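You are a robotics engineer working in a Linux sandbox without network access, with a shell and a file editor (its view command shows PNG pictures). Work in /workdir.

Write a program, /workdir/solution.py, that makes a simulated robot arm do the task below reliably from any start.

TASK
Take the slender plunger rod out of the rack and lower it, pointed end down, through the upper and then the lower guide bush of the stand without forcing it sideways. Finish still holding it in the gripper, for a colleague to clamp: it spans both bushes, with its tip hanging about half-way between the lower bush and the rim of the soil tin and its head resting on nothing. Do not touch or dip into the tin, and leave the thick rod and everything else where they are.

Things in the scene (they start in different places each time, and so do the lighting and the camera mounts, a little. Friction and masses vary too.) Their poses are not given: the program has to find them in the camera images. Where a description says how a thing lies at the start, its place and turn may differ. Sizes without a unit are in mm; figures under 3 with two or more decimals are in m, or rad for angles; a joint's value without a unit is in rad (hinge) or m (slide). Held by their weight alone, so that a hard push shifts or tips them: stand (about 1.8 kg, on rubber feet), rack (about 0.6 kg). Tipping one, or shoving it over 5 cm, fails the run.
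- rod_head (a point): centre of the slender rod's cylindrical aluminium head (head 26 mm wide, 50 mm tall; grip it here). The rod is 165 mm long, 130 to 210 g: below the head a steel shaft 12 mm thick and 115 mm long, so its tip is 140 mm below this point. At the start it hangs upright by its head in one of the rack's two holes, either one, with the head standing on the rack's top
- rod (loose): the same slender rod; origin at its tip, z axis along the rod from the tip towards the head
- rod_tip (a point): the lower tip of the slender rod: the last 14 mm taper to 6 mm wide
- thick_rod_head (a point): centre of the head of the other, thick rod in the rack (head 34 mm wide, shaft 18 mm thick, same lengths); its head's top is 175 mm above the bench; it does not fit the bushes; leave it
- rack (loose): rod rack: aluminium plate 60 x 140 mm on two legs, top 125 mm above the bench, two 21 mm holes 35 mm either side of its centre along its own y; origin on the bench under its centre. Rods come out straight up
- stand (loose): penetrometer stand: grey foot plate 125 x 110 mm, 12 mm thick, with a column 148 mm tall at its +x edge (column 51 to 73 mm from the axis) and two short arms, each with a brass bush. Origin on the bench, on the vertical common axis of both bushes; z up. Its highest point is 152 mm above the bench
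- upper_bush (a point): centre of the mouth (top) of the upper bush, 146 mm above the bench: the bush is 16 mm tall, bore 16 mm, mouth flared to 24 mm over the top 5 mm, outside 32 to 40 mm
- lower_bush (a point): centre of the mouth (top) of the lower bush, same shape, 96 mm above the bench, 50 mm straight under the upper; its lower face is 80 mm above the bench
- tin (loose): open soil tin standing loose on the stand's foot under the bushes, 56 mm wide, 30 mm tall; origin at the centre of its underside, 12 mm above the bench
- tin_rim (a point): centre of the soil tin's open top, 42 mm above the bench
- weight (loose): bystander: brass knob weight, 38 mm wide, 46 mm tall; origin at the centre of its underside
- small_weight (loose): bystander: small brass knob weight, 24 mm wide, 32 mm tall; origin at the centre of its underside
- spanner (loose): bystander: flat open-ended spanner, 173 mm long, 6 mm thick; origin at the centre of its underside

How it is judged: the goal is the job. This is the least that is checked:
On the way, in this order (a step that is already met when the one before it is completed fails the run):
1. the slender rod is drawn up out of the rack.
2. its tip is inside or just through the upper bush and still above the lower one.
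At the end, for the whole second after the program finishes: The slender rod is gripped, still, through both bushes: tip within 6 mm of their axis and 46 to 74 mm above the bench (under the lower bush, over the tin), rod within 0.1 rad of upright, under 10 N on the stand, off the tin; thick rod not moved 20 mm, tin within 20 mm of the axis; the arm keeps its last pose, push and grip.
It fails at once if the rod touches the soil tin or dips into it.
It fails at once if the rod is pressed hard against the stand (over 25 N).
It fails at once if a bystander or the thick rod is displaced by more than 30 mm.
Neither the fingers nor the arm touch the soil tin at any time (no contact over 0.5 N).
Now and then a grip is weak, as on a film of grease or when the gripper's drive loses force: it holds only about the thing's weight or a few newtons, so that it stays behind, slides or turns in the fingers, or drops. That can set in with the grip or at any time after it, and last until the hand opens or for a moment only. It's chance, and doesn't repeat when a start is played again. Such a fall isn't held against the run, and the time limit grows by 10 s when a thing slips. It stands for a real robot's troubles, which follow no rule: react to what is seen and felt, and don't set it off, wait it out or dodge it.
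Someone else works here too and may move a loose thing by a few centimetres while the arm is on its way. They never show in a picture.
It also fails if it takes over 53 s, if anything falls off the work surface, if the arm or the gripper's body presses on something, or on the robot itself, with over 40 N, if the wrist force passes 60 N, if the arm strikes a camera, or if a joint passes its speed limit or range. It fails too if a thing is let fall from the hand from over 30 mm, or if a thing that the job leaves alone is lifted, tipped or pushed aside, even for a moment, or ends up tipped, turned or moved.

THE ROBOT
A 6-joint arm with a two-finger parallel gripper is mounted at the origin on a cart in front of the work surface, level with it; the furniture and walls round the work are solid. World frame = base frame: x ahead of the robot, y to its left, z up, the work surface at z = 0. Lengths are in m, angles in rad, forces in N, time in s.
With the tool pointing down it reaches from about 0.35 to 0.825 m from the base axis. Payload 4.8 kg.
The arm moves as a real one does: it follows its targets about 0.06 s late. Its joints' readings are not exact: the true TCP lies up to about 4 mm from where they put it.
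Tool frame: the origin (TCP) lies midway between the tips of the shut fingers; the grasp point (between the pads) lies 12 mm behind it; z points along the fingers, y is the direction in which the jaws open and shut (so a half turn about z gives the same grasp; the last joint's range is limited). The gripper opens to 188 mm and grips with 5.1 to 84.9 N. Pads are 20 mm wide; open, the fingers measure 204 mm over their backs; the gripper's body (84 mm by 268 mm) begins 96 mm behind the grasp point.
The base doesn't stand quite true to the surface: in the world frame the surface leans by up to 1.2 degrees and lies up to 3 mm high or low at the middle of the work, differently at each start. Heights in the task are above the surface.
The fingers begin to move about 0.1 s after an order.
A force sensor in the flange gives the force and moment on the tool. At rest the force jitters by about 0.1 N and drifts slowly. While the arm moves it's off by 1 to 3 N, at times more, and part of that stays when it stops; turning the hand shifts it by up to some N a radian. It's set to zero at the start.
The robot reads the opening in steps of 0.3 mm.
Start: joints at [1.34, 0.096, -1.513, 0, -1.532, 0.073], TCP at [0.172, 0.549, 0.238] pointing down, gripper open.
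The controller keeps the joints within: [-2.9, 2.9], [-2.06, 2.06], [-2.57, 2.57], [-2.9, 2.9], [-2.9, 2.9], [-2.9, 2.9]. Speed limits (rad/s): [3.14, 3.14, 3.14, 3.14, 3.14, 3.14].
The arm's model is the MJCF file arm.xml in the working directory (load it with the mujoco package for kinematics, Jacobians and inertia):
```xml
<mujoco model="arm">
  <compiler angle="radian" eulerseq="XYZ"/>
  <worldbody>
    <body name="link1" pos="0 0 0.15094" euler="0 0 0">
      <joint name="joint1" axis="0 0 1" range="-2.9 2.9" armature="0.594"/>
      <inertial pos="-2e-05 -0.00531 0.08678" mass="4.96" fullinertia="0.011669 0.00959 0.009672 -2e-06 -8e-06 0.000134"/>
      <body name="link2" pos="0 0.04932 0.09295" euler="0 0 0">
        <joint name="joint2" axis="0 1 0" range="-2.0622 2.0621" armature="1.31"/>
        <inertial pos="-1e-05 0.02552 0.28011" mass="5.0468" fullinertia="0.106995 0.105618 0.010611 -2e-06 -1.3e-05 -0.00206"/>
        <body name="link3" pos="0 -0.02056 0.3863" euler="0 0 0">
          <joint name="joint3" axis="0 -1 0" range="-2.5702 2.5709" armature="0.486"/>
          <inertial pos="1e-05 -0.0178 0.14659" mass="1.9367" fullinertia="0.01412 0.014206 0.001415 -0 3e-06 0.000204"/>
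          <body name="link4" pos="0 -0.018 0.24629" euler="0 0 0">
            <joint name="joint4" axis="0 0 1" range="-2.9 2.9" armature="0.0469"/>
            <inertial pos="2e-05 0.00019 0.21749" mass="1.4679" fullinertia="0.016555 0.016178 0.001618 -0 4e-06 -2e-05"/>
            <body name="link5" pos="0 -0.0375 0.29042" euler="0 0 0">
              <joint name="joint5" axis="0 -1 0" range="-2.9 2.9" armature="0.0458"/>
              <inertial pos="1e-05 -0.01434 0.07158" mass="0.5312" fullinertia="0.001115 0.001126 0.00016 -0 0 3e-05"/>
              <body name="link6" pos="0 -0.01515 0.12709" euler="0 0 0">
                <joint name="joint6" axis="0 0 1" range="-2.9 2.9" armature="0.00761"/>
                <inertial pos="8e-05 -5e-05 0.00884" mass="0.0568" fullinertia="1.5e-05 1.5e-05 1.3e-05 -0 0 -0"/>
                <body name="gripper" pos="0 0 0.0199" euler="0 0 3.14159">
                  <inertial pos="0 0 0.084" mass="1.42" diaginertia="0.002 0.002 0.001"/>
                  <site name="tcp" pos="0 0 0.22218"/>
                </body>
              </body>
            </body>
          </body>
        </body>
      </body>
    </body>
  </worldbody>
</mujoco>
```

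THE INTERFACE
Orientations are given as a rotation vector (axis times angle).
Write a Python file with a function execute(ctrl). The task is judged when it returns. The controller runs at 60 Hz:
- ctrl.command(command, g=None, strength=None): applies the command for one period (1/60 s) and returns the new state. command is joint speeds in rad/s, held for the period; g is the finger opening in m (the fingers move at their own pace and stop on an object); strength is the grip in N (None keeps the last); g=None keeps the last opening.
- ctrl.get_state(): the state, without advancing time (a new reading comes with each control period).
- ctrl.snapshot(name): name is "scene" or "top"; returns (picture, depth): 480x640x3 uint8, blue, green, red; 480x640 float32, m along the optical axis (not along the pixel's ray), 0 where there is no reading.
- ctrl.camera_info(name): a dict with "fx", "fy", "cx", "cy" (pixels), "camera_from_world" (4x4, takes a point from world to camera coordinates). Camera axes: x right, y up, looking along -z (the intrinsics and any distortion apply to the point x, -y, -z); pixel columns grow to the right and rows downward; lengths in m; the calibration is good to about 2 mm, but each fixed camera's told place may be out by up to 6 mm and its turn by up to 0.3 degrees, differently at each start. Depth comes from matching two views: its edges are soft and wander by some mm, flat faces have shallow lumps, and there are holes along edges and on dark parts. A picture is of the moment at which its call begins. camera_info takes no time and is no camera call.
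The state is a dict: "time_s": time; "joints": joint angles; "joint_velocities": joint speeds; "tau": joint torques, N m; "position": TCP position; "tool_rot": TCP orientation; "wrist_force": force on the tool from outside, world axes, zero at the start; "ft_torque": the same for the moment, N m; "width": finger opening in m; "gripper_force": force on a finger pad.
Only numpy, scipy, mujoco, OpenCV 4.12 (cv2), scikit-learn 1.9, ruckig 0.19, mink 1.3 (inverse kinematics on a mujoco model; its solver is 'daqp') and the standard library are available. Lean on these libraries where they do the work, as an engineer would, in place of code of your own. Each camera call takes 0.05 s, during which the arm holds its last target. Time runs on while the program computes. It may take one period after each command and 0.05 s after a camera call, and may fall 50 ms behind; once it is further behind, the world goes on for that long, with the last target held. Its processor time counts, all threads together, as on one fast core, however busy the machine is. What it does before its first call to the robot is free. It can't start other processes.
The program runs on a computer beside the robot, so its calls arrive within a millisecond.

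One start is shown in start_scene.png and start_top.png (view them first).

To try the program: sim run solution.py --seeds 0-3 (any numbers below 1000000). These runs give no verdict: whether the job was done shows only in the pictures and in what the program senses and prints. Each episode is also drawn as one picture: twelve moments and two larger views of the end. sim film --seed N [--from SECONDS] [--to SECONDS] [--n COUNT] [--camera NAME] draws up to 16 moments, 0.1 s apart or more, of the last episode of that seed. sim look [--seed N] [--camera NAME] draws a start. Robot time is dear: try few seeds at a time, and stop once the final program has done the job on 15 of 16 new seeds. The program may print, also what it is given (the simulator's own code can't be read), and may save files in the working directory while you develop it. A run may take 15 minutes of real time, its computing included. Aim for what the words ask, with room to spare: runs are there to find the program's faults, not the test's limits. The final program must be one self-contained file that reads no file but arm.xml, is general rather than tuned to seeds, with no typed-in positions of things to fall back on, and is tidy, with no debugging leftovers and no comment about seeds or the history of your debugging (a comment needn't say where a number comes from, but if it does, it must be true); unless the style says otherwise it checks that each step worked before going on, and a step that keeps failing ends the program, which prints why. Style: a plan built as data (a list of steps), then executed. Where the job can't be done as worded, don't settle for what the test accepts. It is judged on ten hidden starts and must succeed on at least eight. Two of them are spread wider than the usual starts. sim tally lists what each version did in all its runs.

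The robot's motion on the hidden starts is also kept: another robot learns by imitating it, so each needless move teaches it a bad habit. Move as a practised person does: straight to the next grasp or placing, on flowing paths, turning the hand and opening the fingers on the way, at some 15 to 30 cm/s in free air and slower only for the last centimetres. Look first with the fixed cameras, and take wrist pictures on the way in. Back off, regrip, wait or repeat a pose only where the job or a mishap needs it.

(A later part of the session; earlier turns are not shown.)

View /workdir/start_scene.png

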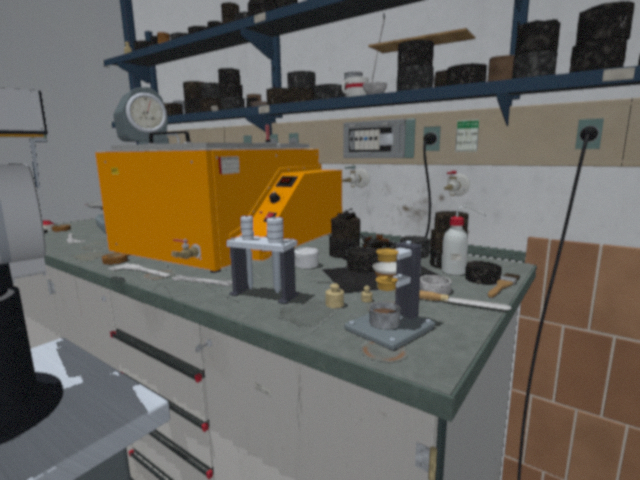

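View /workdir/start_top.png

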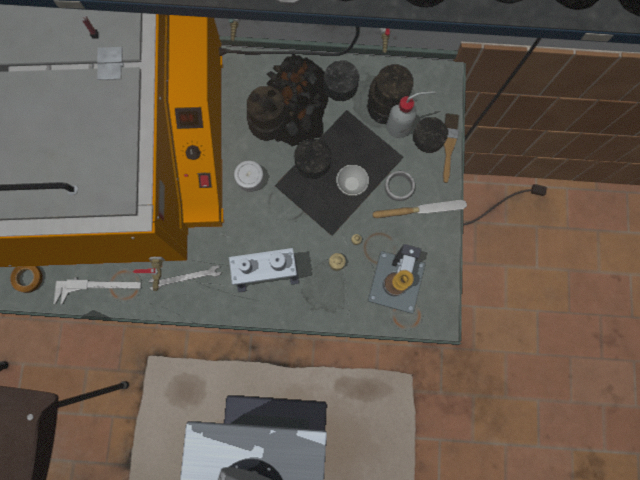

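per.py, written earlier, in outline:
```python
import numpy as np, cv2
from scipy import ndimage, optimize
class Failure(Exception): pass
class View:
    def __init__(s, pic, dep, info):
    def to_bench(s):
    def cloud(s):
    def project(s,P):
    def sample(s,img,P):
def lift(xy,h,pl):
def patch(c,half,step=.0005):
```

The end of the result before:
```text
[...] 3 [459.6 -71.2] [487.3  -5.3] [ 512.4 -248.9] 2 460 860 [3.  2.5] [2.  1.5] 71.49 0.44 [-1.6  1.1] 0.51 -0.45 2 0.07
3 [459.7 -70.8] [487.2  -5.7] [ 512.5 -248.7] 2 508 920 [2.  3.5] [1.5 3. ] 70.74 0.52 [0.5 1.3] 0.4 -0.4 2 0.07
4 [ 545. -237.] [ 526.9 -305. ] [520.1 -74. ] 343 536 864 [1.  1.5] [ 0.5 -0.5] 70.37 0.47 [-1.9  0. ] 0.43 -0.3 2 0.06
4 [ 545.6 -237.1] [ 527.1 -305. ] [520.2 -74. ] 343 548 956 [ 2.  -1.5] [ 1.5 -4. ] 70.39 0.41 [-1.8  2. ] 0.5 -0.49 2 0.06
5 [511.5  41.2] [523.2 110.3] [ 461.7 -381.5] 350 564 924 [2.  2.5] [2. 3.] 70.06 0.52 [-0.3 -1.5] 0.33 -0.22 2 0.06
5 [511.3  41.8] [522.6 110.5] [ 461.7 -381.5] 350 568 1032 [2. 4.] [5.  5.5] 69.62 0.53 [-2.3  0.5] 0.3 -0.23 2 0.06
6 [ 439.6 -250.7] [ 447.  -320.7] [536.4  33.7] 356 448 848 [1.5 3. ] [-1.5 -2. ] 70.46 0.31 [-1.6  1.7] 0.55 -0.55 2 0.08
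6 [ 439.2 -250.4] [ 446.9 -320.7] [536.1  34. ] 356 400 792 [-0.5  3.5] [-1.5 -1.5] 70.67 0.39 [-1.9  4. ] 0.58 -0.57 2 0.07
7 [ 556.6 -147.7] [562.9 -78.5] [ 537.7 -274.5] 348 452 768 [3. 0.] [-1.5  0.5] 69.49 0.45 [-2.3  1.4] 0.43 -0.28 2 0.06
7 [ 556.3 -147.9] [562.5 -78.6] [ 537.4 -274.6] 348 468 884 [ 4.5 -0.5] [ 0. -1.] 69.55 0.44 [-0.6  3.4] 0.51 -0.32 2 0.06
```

```bash
cd /workdir; cat per.py | sed '/^if __name__/,$d' > explore.py; cat >> explore.py <<'E'
import mujoco, pickle, time
from scipy.spatial.transform import Rotation as Rot
from scipy.interpolate import BSpline
M=mujoco.MjModel.from_xml_path("arm.xml");Dt=mujoco.MjData(M)
def fk(q):
    Dt.qpos[:]=q;mujoco.mj_kinematics(M,Dt);mujoco.mj_comPos(M,Dt)
    J=np.zeros((6,6));mujoco.mj_jacSite(M,Dt,J[:3],J[3:],0)
    return Dt.site_xpos[0].copy(),Dt.site_xmat[0].reshape(3,3).copy(),J
def execute(ctrl):
    L=dict(st=[],pics=[],info={n:ctrl.camera_info(n) for n in("top","scene")})
    def snap(tag,n="scene"):
        s=ctrl.get_state();L["pics"].append((tag,n,s,*ctrl.snapshot(n)));return L["pics"][-1][3:]
    sv=survey(View(*snap("start","top"),L["info"]["top"]));snap("start");L["sv"]=sv
    pl=sv["pl"];n=np.array([-pl[0],-pl[1],1]);n/=np.linalg.norm(n)
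    S=dict(q=ctrl.get_state()["joints"].copy(),g=None,tag="")
    def tick(p,R):
        q=S["q"].copy()
        for _ in range(2):
            a,B,J=fk(q);q+=np.linalg.solve(J,np.r_[p-a,Rot.from_matrix(R@B.T).as_rotvec()])
        s=ctrl.command((q-S["q"])*60,g=S["g"],strength=40);S["q"]=q;L["st"].append((S["tag"],s,p));return s
    def go(pts,R1,T,tag,guard=12):
        S["tag"]=tag
        p,R0,_=fk(S["q"]);pts=np.array([p]+list(pts));k=len(pts)-1
        sp=BSpline(np.r_[[0]*(k+1),[1]*(k+1)],pts,k);w=Rot.from_matrix(R1@R0.T).as_rotvec()
        for t in np.linspace(0,1,int(T*60))[1:]:
            u=t**3*(10-15*t+6*t*t);s=tick(sp(u),Rot.from_rotvec(w*u).as_matrix()@R0)
            if np.linalg.norm(s["wrist_force"])>guard: print("guard",tag);return False
        for _ in range(15):tick(pts[-1],R1)
        return True
    eye=np.linalg.inv(L["info"]["scene"]["camera_from_world"])[:3,3]
    def ori(xy):
        d=xy-eye[:2];y=np.array([d[1],-d[0],0]);y-=n*(y@n);y/=np.linalg.norm(y);return np.c_[np.cross(y,-n),y,-n]
    try:
        R=ori(sv["rod"]);S["g"]=.066
        P=lambda h:lift(sv["rod"],h,pl)
        go([[.3,.4,.32],[.42,.15,.32],P(.32),P(.25)],R,3.5,"fly");snap("a250");snap("a250","top")
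        go([P(.20)],R,.7,"d");snap("a200")
        if not go([P(.138)],R,1,"d2",6):return
        snap("a138");snap("a138","top")
        S["g"]=0;go([P(.138)],R,.7,"close",99);snap("closed")
        go([P(.2)],R,.8,"lift");snap("l200");go([P(.33)],R,1,"lift2");snap("l330")
        R=ori(sv["bush"]);P=lambda h:lift(sv["bush"],h,pl)
        go([P(.33)],R,2,"carry");snap("b330");snap("b330","top")
        go([P(.29)],R,.7,"d3");snap("b290")
        if go([P(.25)],R,1.5,"ins1",6):
            snap("b250");go([P(.189)],R,2,"ins2",8)
        snap("end")
    finally:
        name="/workdir/data/e_%d.pkl"%round(sv["rod"][0]*1e3);pickle.dump(L,open(name,"wb"));print(name)
E
sim run explore.py --seeds 0-3
```

```text
seed 0: ran (6.56 s, 0.06 s of it while the program computed)
  peaks (forces smoothed over 0.04 s; joint_speed as a share of its limit): {'wrist_N': 2.51, 'joint_speed': 0.54}
  printed:
    guard d2
    /workdir/data/e_477.pkl
seed 1: ran (15.13 s, 0.05 s of it while the program computed)
  peaks (forces smoothed over 0.04 s; joint_speed as a share of its limit): {'wrist_N': 8.59, 'joint_speed': 0.3}
  printed:
    guard ins1
    /workdir/data/e_458.pkl
seed 2: ran (18.34 s, 0.06 s of it while the program computed)
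  peaks (forces smoothed over 0.04 s; joint_speed as a share of its limit): {'wrist_N': 7.57, 'joint_speed': 0.43}
  printed:
    /workdir/data/e_523.pkl
seed 3: ran (18.35 s, 0.07 s of it while the program computed)
  peaks (forces smoothed over 0.04 s; joint_speed as a share of its limit): {'wrist_N': 4.76, 'joint_speed': 0.34}
  printed:
    /workdir/data/e_460.pkl
seed 0 drawn, picture: /workdir/pics/film_12_0.png
seed 1 drawn, picture: /workdir/pics/film_12_1.png
seed 2 drawn, picture: /workdir/pics/film_12_2.png
seed 3 drawn, picture: /workdir/pics/film_12_3.png
4 run
```

View /workdir/pics/film_12_2.png

```bash
cd /workdir; cat > v4.py <<'E'
import pickle,numpy as np,cv2
from per import *
rows=[];rowsd=[]
for f in(477,458,523,460):
    L=pickle.load(open(f"data/e_{f}.pkl","rb"));row=[];rd=[]
    for tag,n,s,im,dep in L["pics"]:
        if n=="scene" and tag in("a250","a200","a138","closed","l330","b290"):
            v=View(im,dep,L["info"][n]);u,w=v.project(s["position"]).astype(int)
            off=20 if tag in("l330","b290") else -10
            sl=np.s_[w-50+off:w+70+off,u-40:u+40]
            c=cv2.resize(im[sl],None,fx=4,fy=4,interpolation=cv2.INTER_CUBIC)
            d0=-((s["position"]-v.eye)@v.R)[2]
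            z=cv2.applyColorMap(np.clip((dep[sl]-d0+.06)/.12*255,0,255).astype(np.uint8),cv2.COLORMAP_TURBO);z[dep[sl]==0]=0
            rd.append(cv2.resize(z,None,fx=4,fy=4,interpolation=cv2.INTER_NEAREST))
            cv2.drawMarker(c,(162,(50-off)*4+2),(0,0,255),0,10);row.append(c)
    while len(row)<6:row.append(row[0]*0);rd.append(row[0]*0)
    rows.append(np.hstack(row));rowsd.append(np.hstack(rd))
cv2.imwrite("pics/F.png",np.vstack(rows));cv2.imwrite("pics/Fd.png",np.vstack(rowsd))
L=pickle.load(open(f"data/e_523.pkl","rb"))
cv2.imwrite("pics/Ft.png",np.hstack([p[3] for p in L["pics"] if p[1]=="top"][1:]))
E
python v4.py
```

View /workdir/pics/F.png

View /workdir/pics/Fd.png

View /workdir/pics/Ft.png

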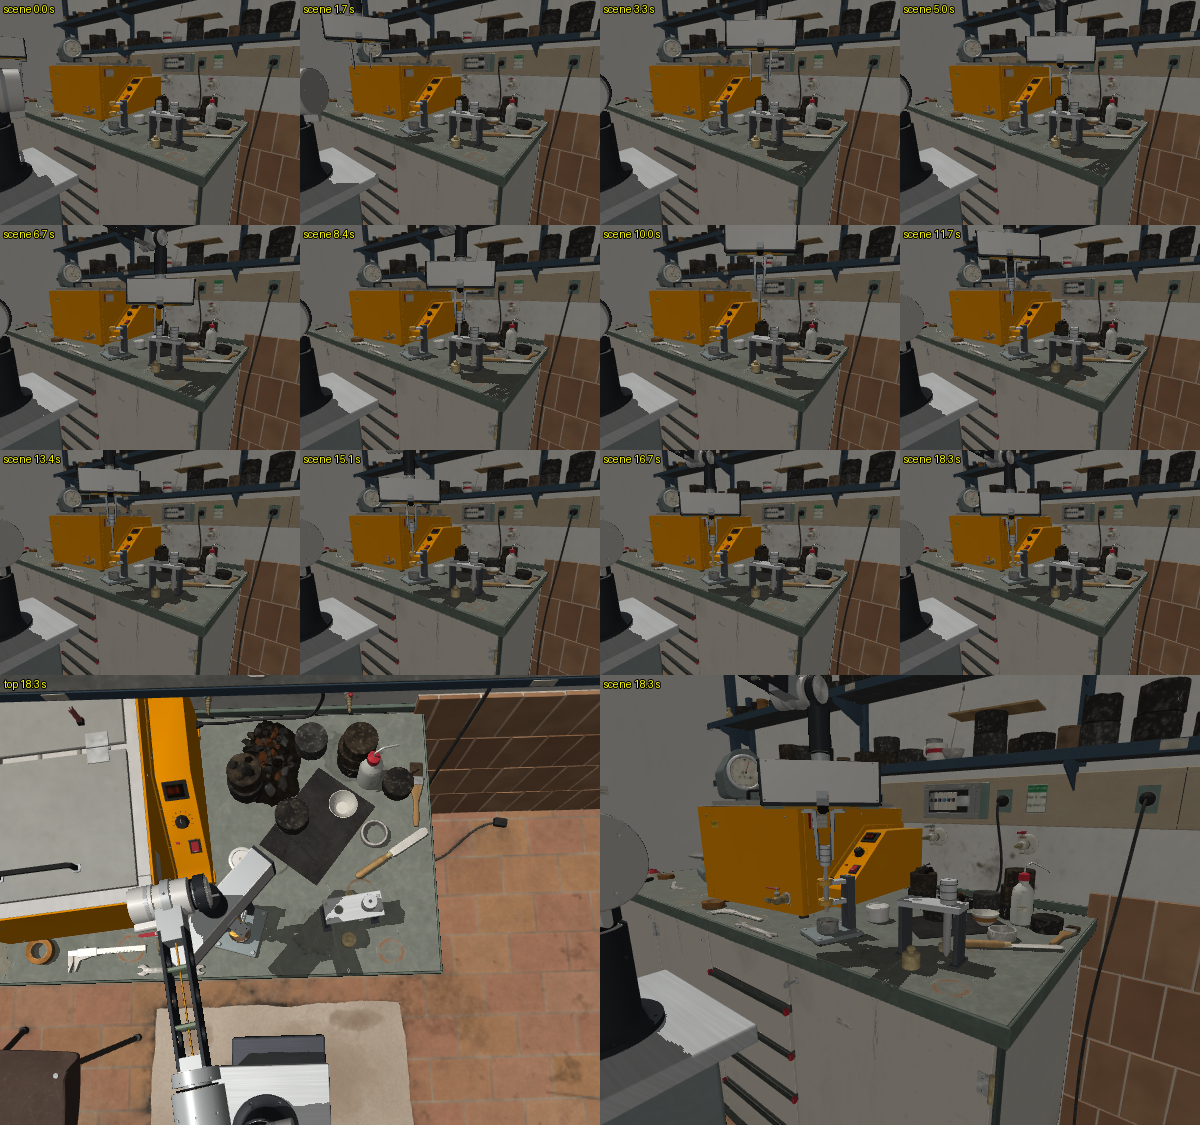

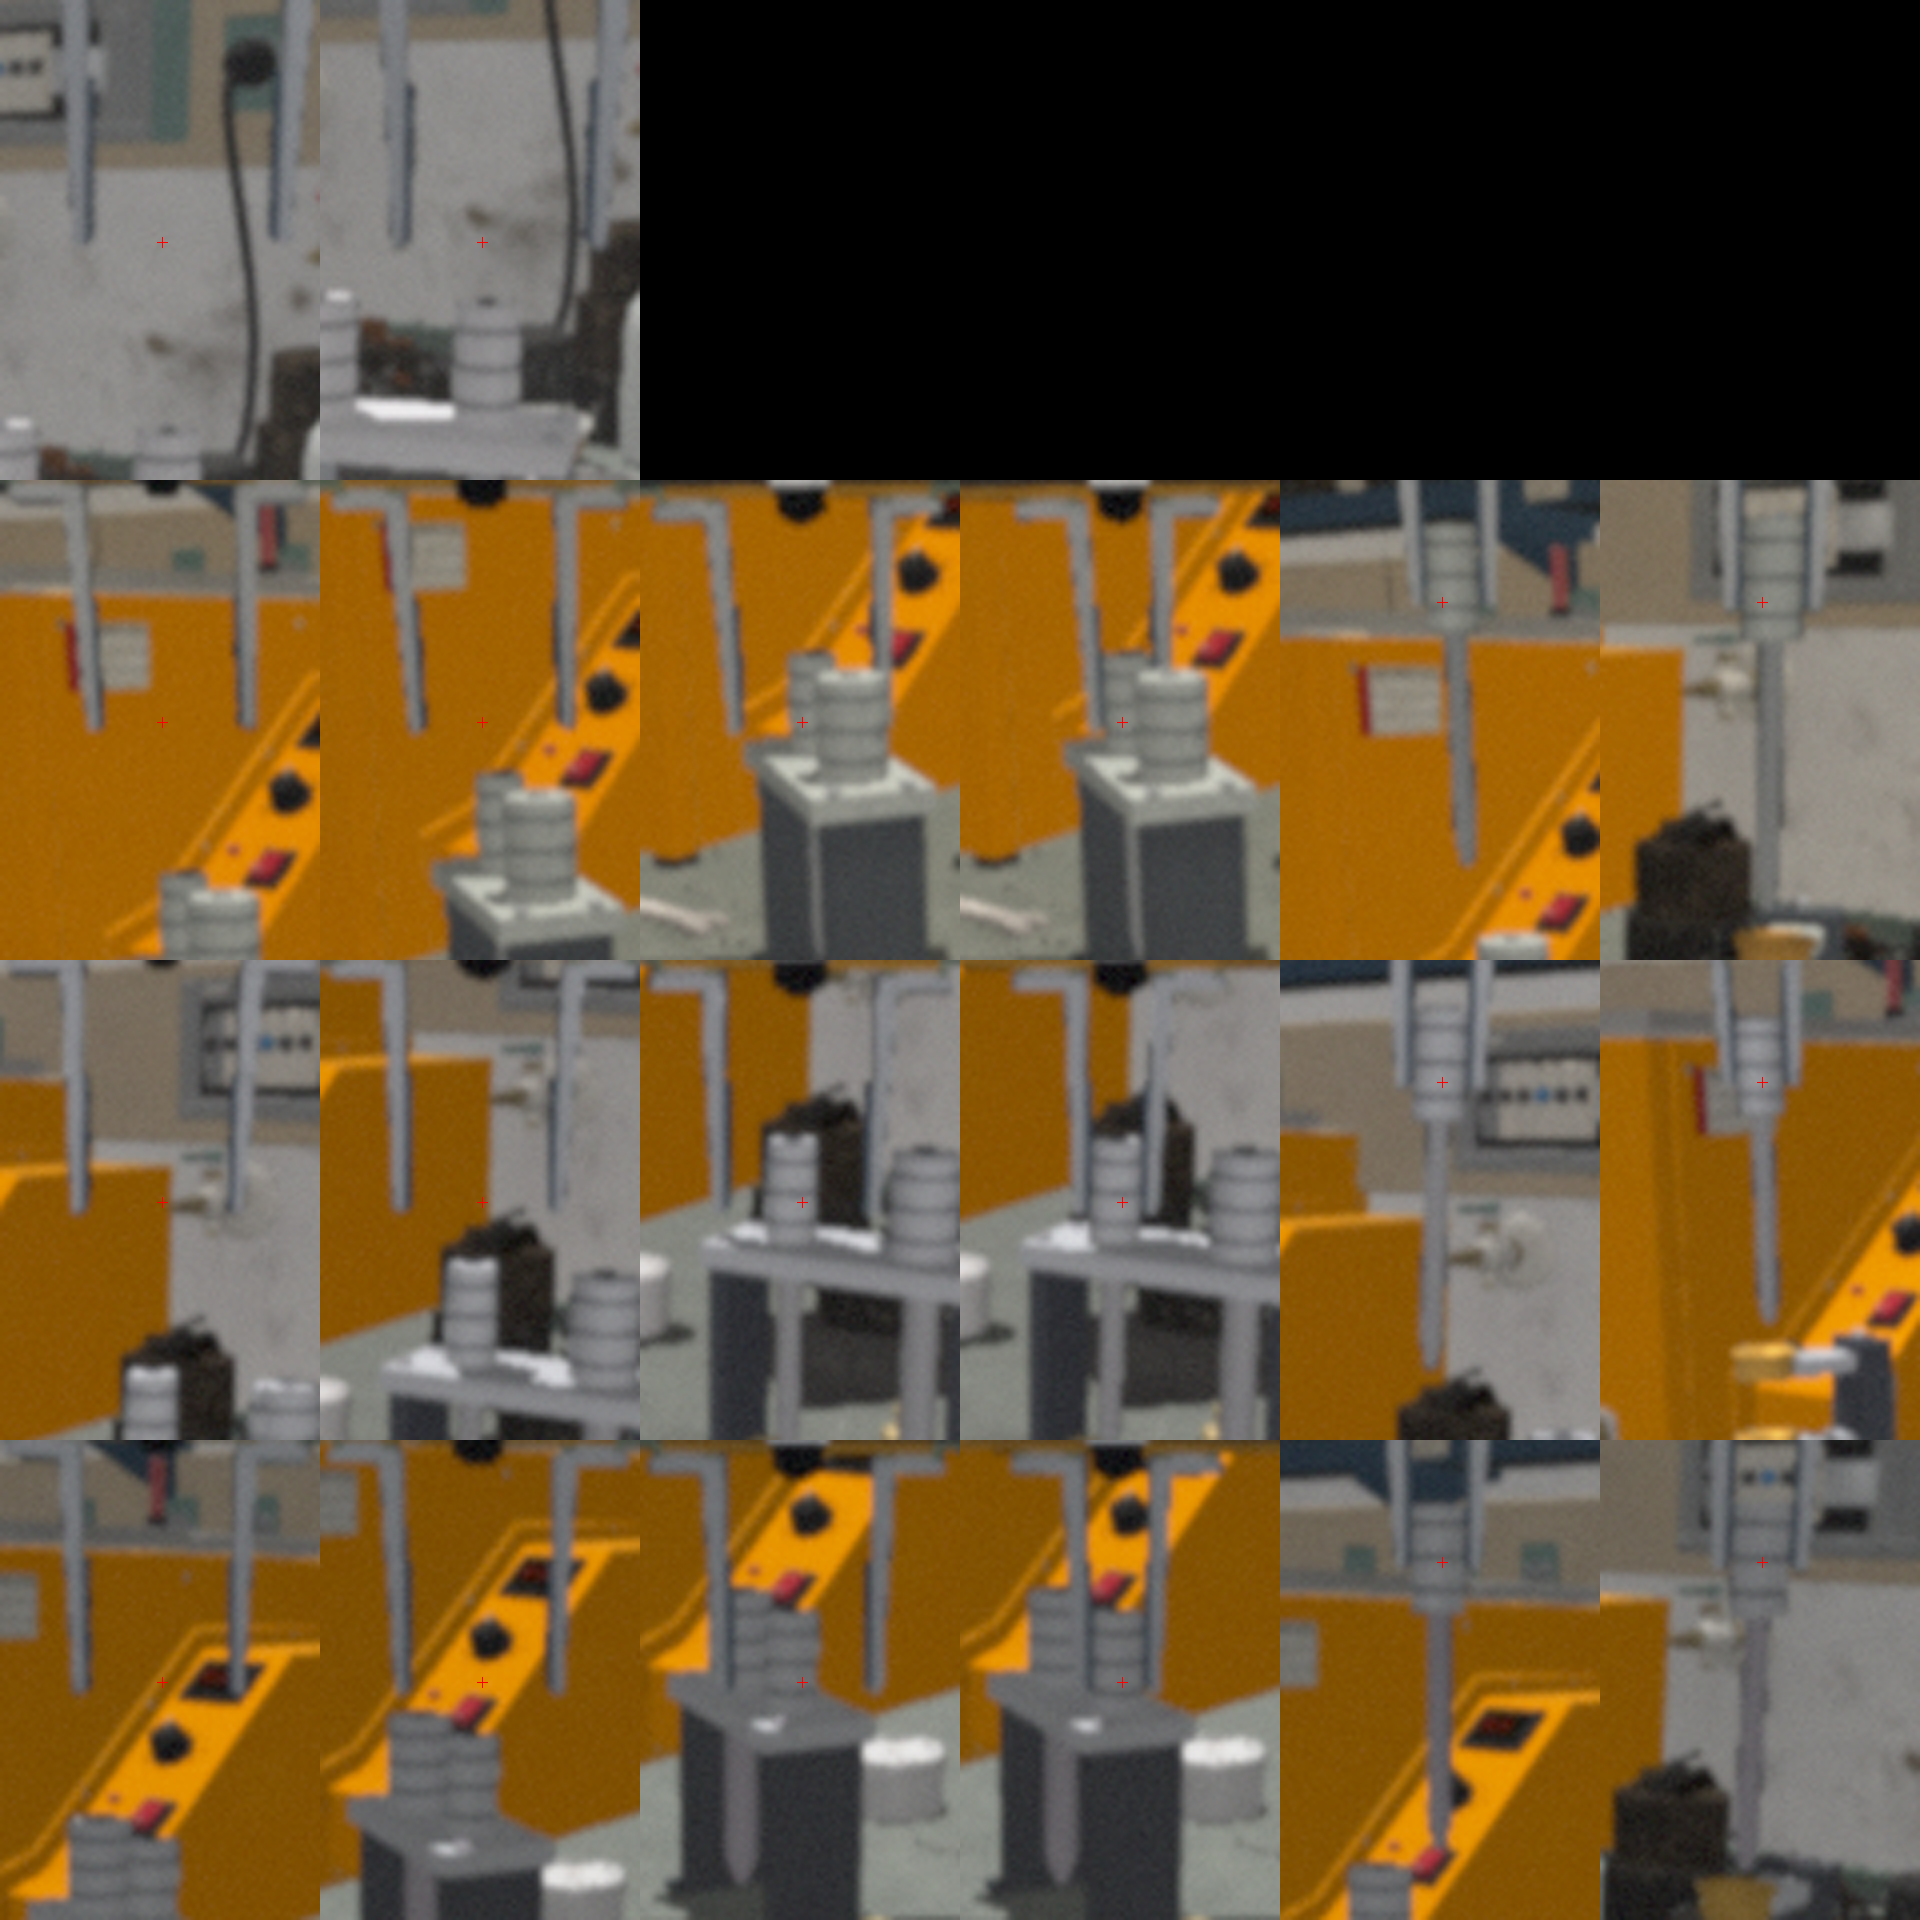

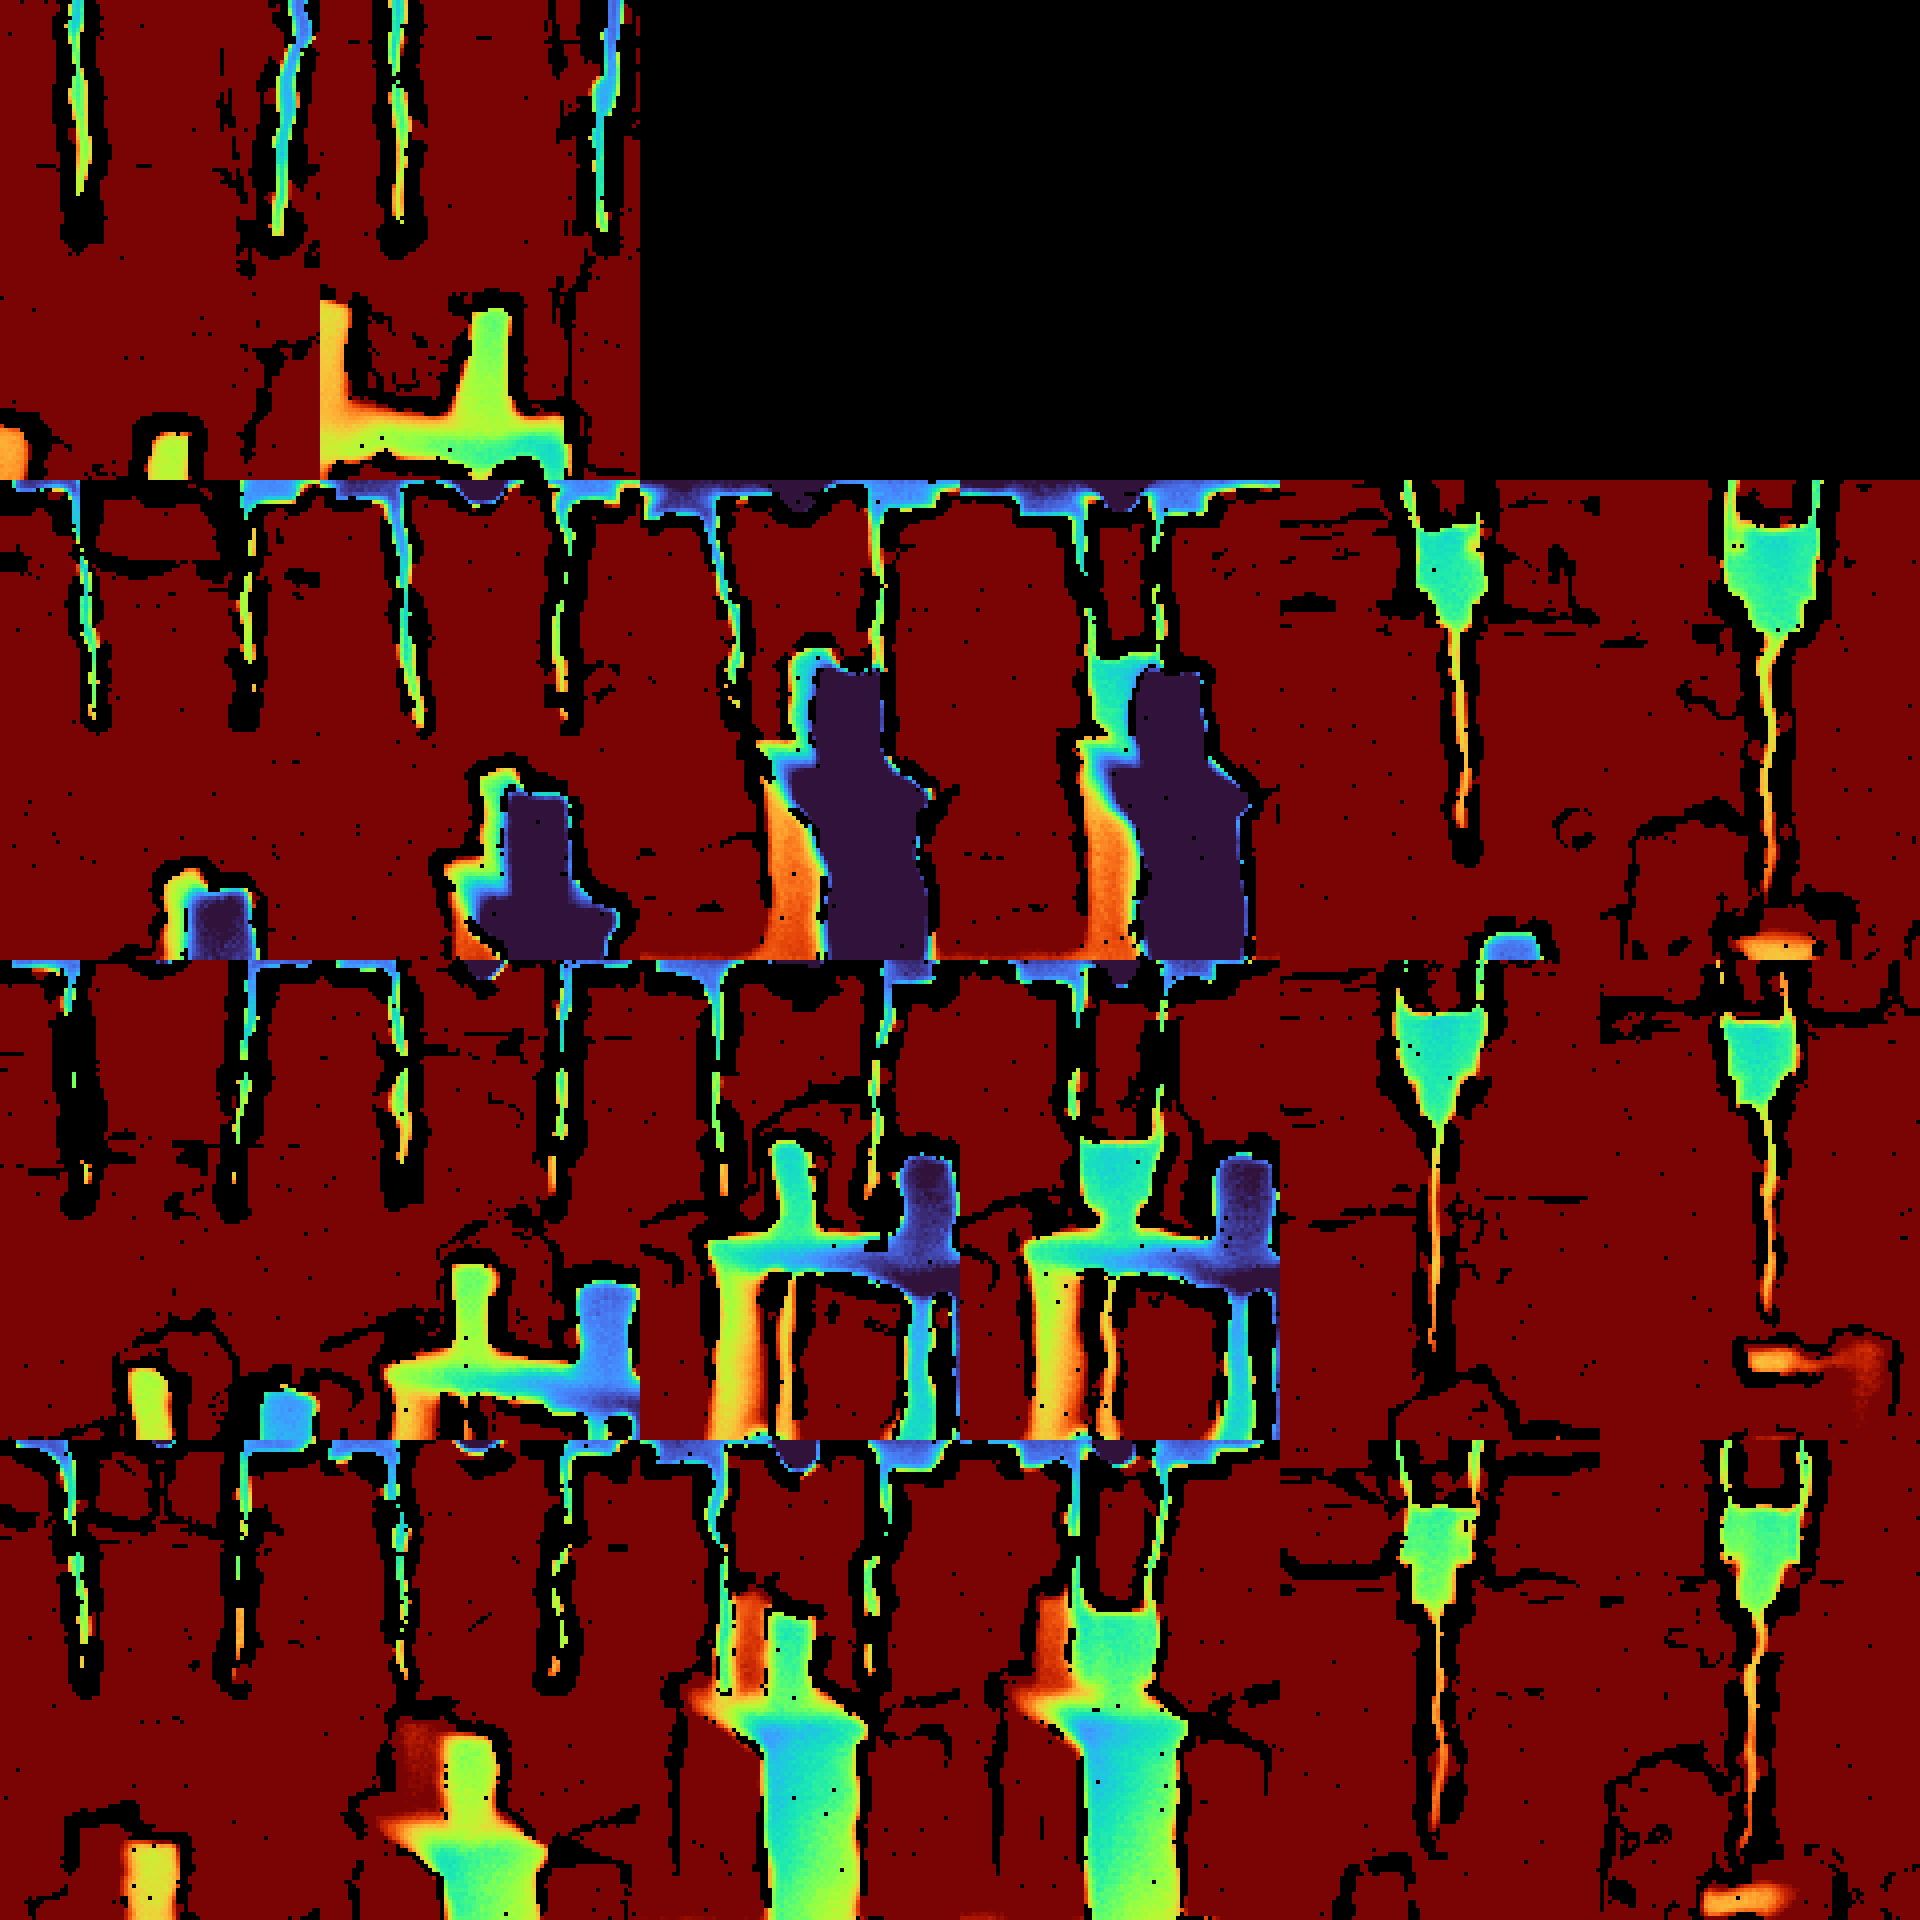

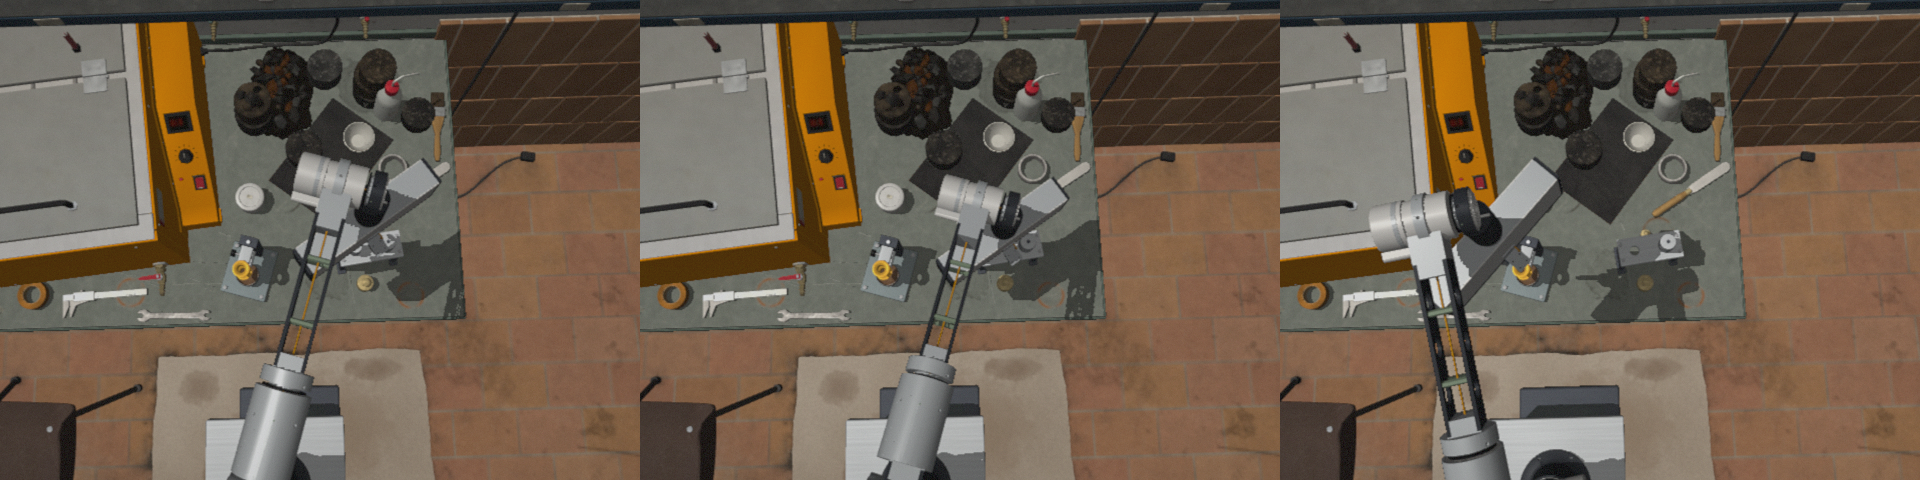

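```bash
cd /workdir; python -c "import matplotlib" ; cat > plot.py <<'E'
import numpy as np,cv2
def plot(t,panels,fn=None,W=1800,H=190,marks=()):
    out=[]
    for name,Y in panels:
        Y=np.asarray(Y,float).reshape(len(t),-1);im=np.full((H,W,3),255,np.uint8);lo,hi=Y.min(),Y.max()+1e-9
        X=(t-t[0])/(t[-1]-t[0])*(W-60)+55
        for k in np.linspace(lo,hi,5):
            y=int(H-8-(k-lo)/(hi-lo)*(H-16));cv2.line(im,(55,y),(W,y),(225,225,225));cv2.putText(im,"%.3g"%k,(0,y+4),0,.4,(0,0,0))
        for s in range(int(t[0])+1,int(t[-1])+1):
            x=int(np.interp(s,t,X));cv2.line(im,(x,0),(x,H),(225,225,225));cv2.putText(im,str(s),(x,H-2),0,.4,(0,0,0))
        for j in range(Y.shape[1]):
            cv2.polylines(im,[np.c_[X,H-8-(Y[:,j]-lo)/(hi-lo)*(H-16)].astype(np.int32)],False,[(0,0,255),(0,160,0),(255,0,0),(0,0,0),(200,0,200),(0,160,200)][j],1,cv2.LINE_AA)
        cv2.putText(im,name,(60,14),0,.5,(0,0,0));out.append(im)
    o=np.vstack(out)
    if fn:cv2.imwrite(fn,o)
    return o
E
cat > v5.py <<'E'
import pickle,numpy as np,cv2
from plot import plot
O=[]
for f in(477,458,523):
    L=pickle.load(open(f"data/e_{f}.pkl","rb"));S=L["st"];g=lambda k:np.array([s[1][k] for s in S])
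    t=g("time_s");P=np.array([s[2] for s in S])
    pn=[("F",g("wrist_force")),("pos-cmd mm",np.clip((g("position")-P)*1e3,-5,5))]
    if f!=477:pn+=[("T",g("ft_torque"))]
    if f==523:pn+=[("w,gf",np.c_[g("width")*1e3,g("gripper_force")]),("z",g("position")[:,2])]
    O.append(plot(t,pn));print(f,S[-1][1]["position"],S[-1][1]["width"],L["sv"]["pl"]@np.r_[L["sv"]["rod"],1])
cv2.imwrite("pics/P.png",np.vstack(O))
E
python v5.py
```

View /workdir/pics/P.png

```text
477 [ 0.47453714 -0.35654139  0.19660636] 0.066045 -0.0018904906269647014
458 [ 0.50220229 -0.25042417  0.27044661] 0.025123 -0.0018532106671709518
523 [0.48218362 0.05378207 0.19577655] 0.025382000000000002 0.0012708030222558899
Traceback (most recent call last):
  File "<string>", line 1, in <module>
    import matplotlib
ModuleNotFoundError: No module named 'matplotlib'
```

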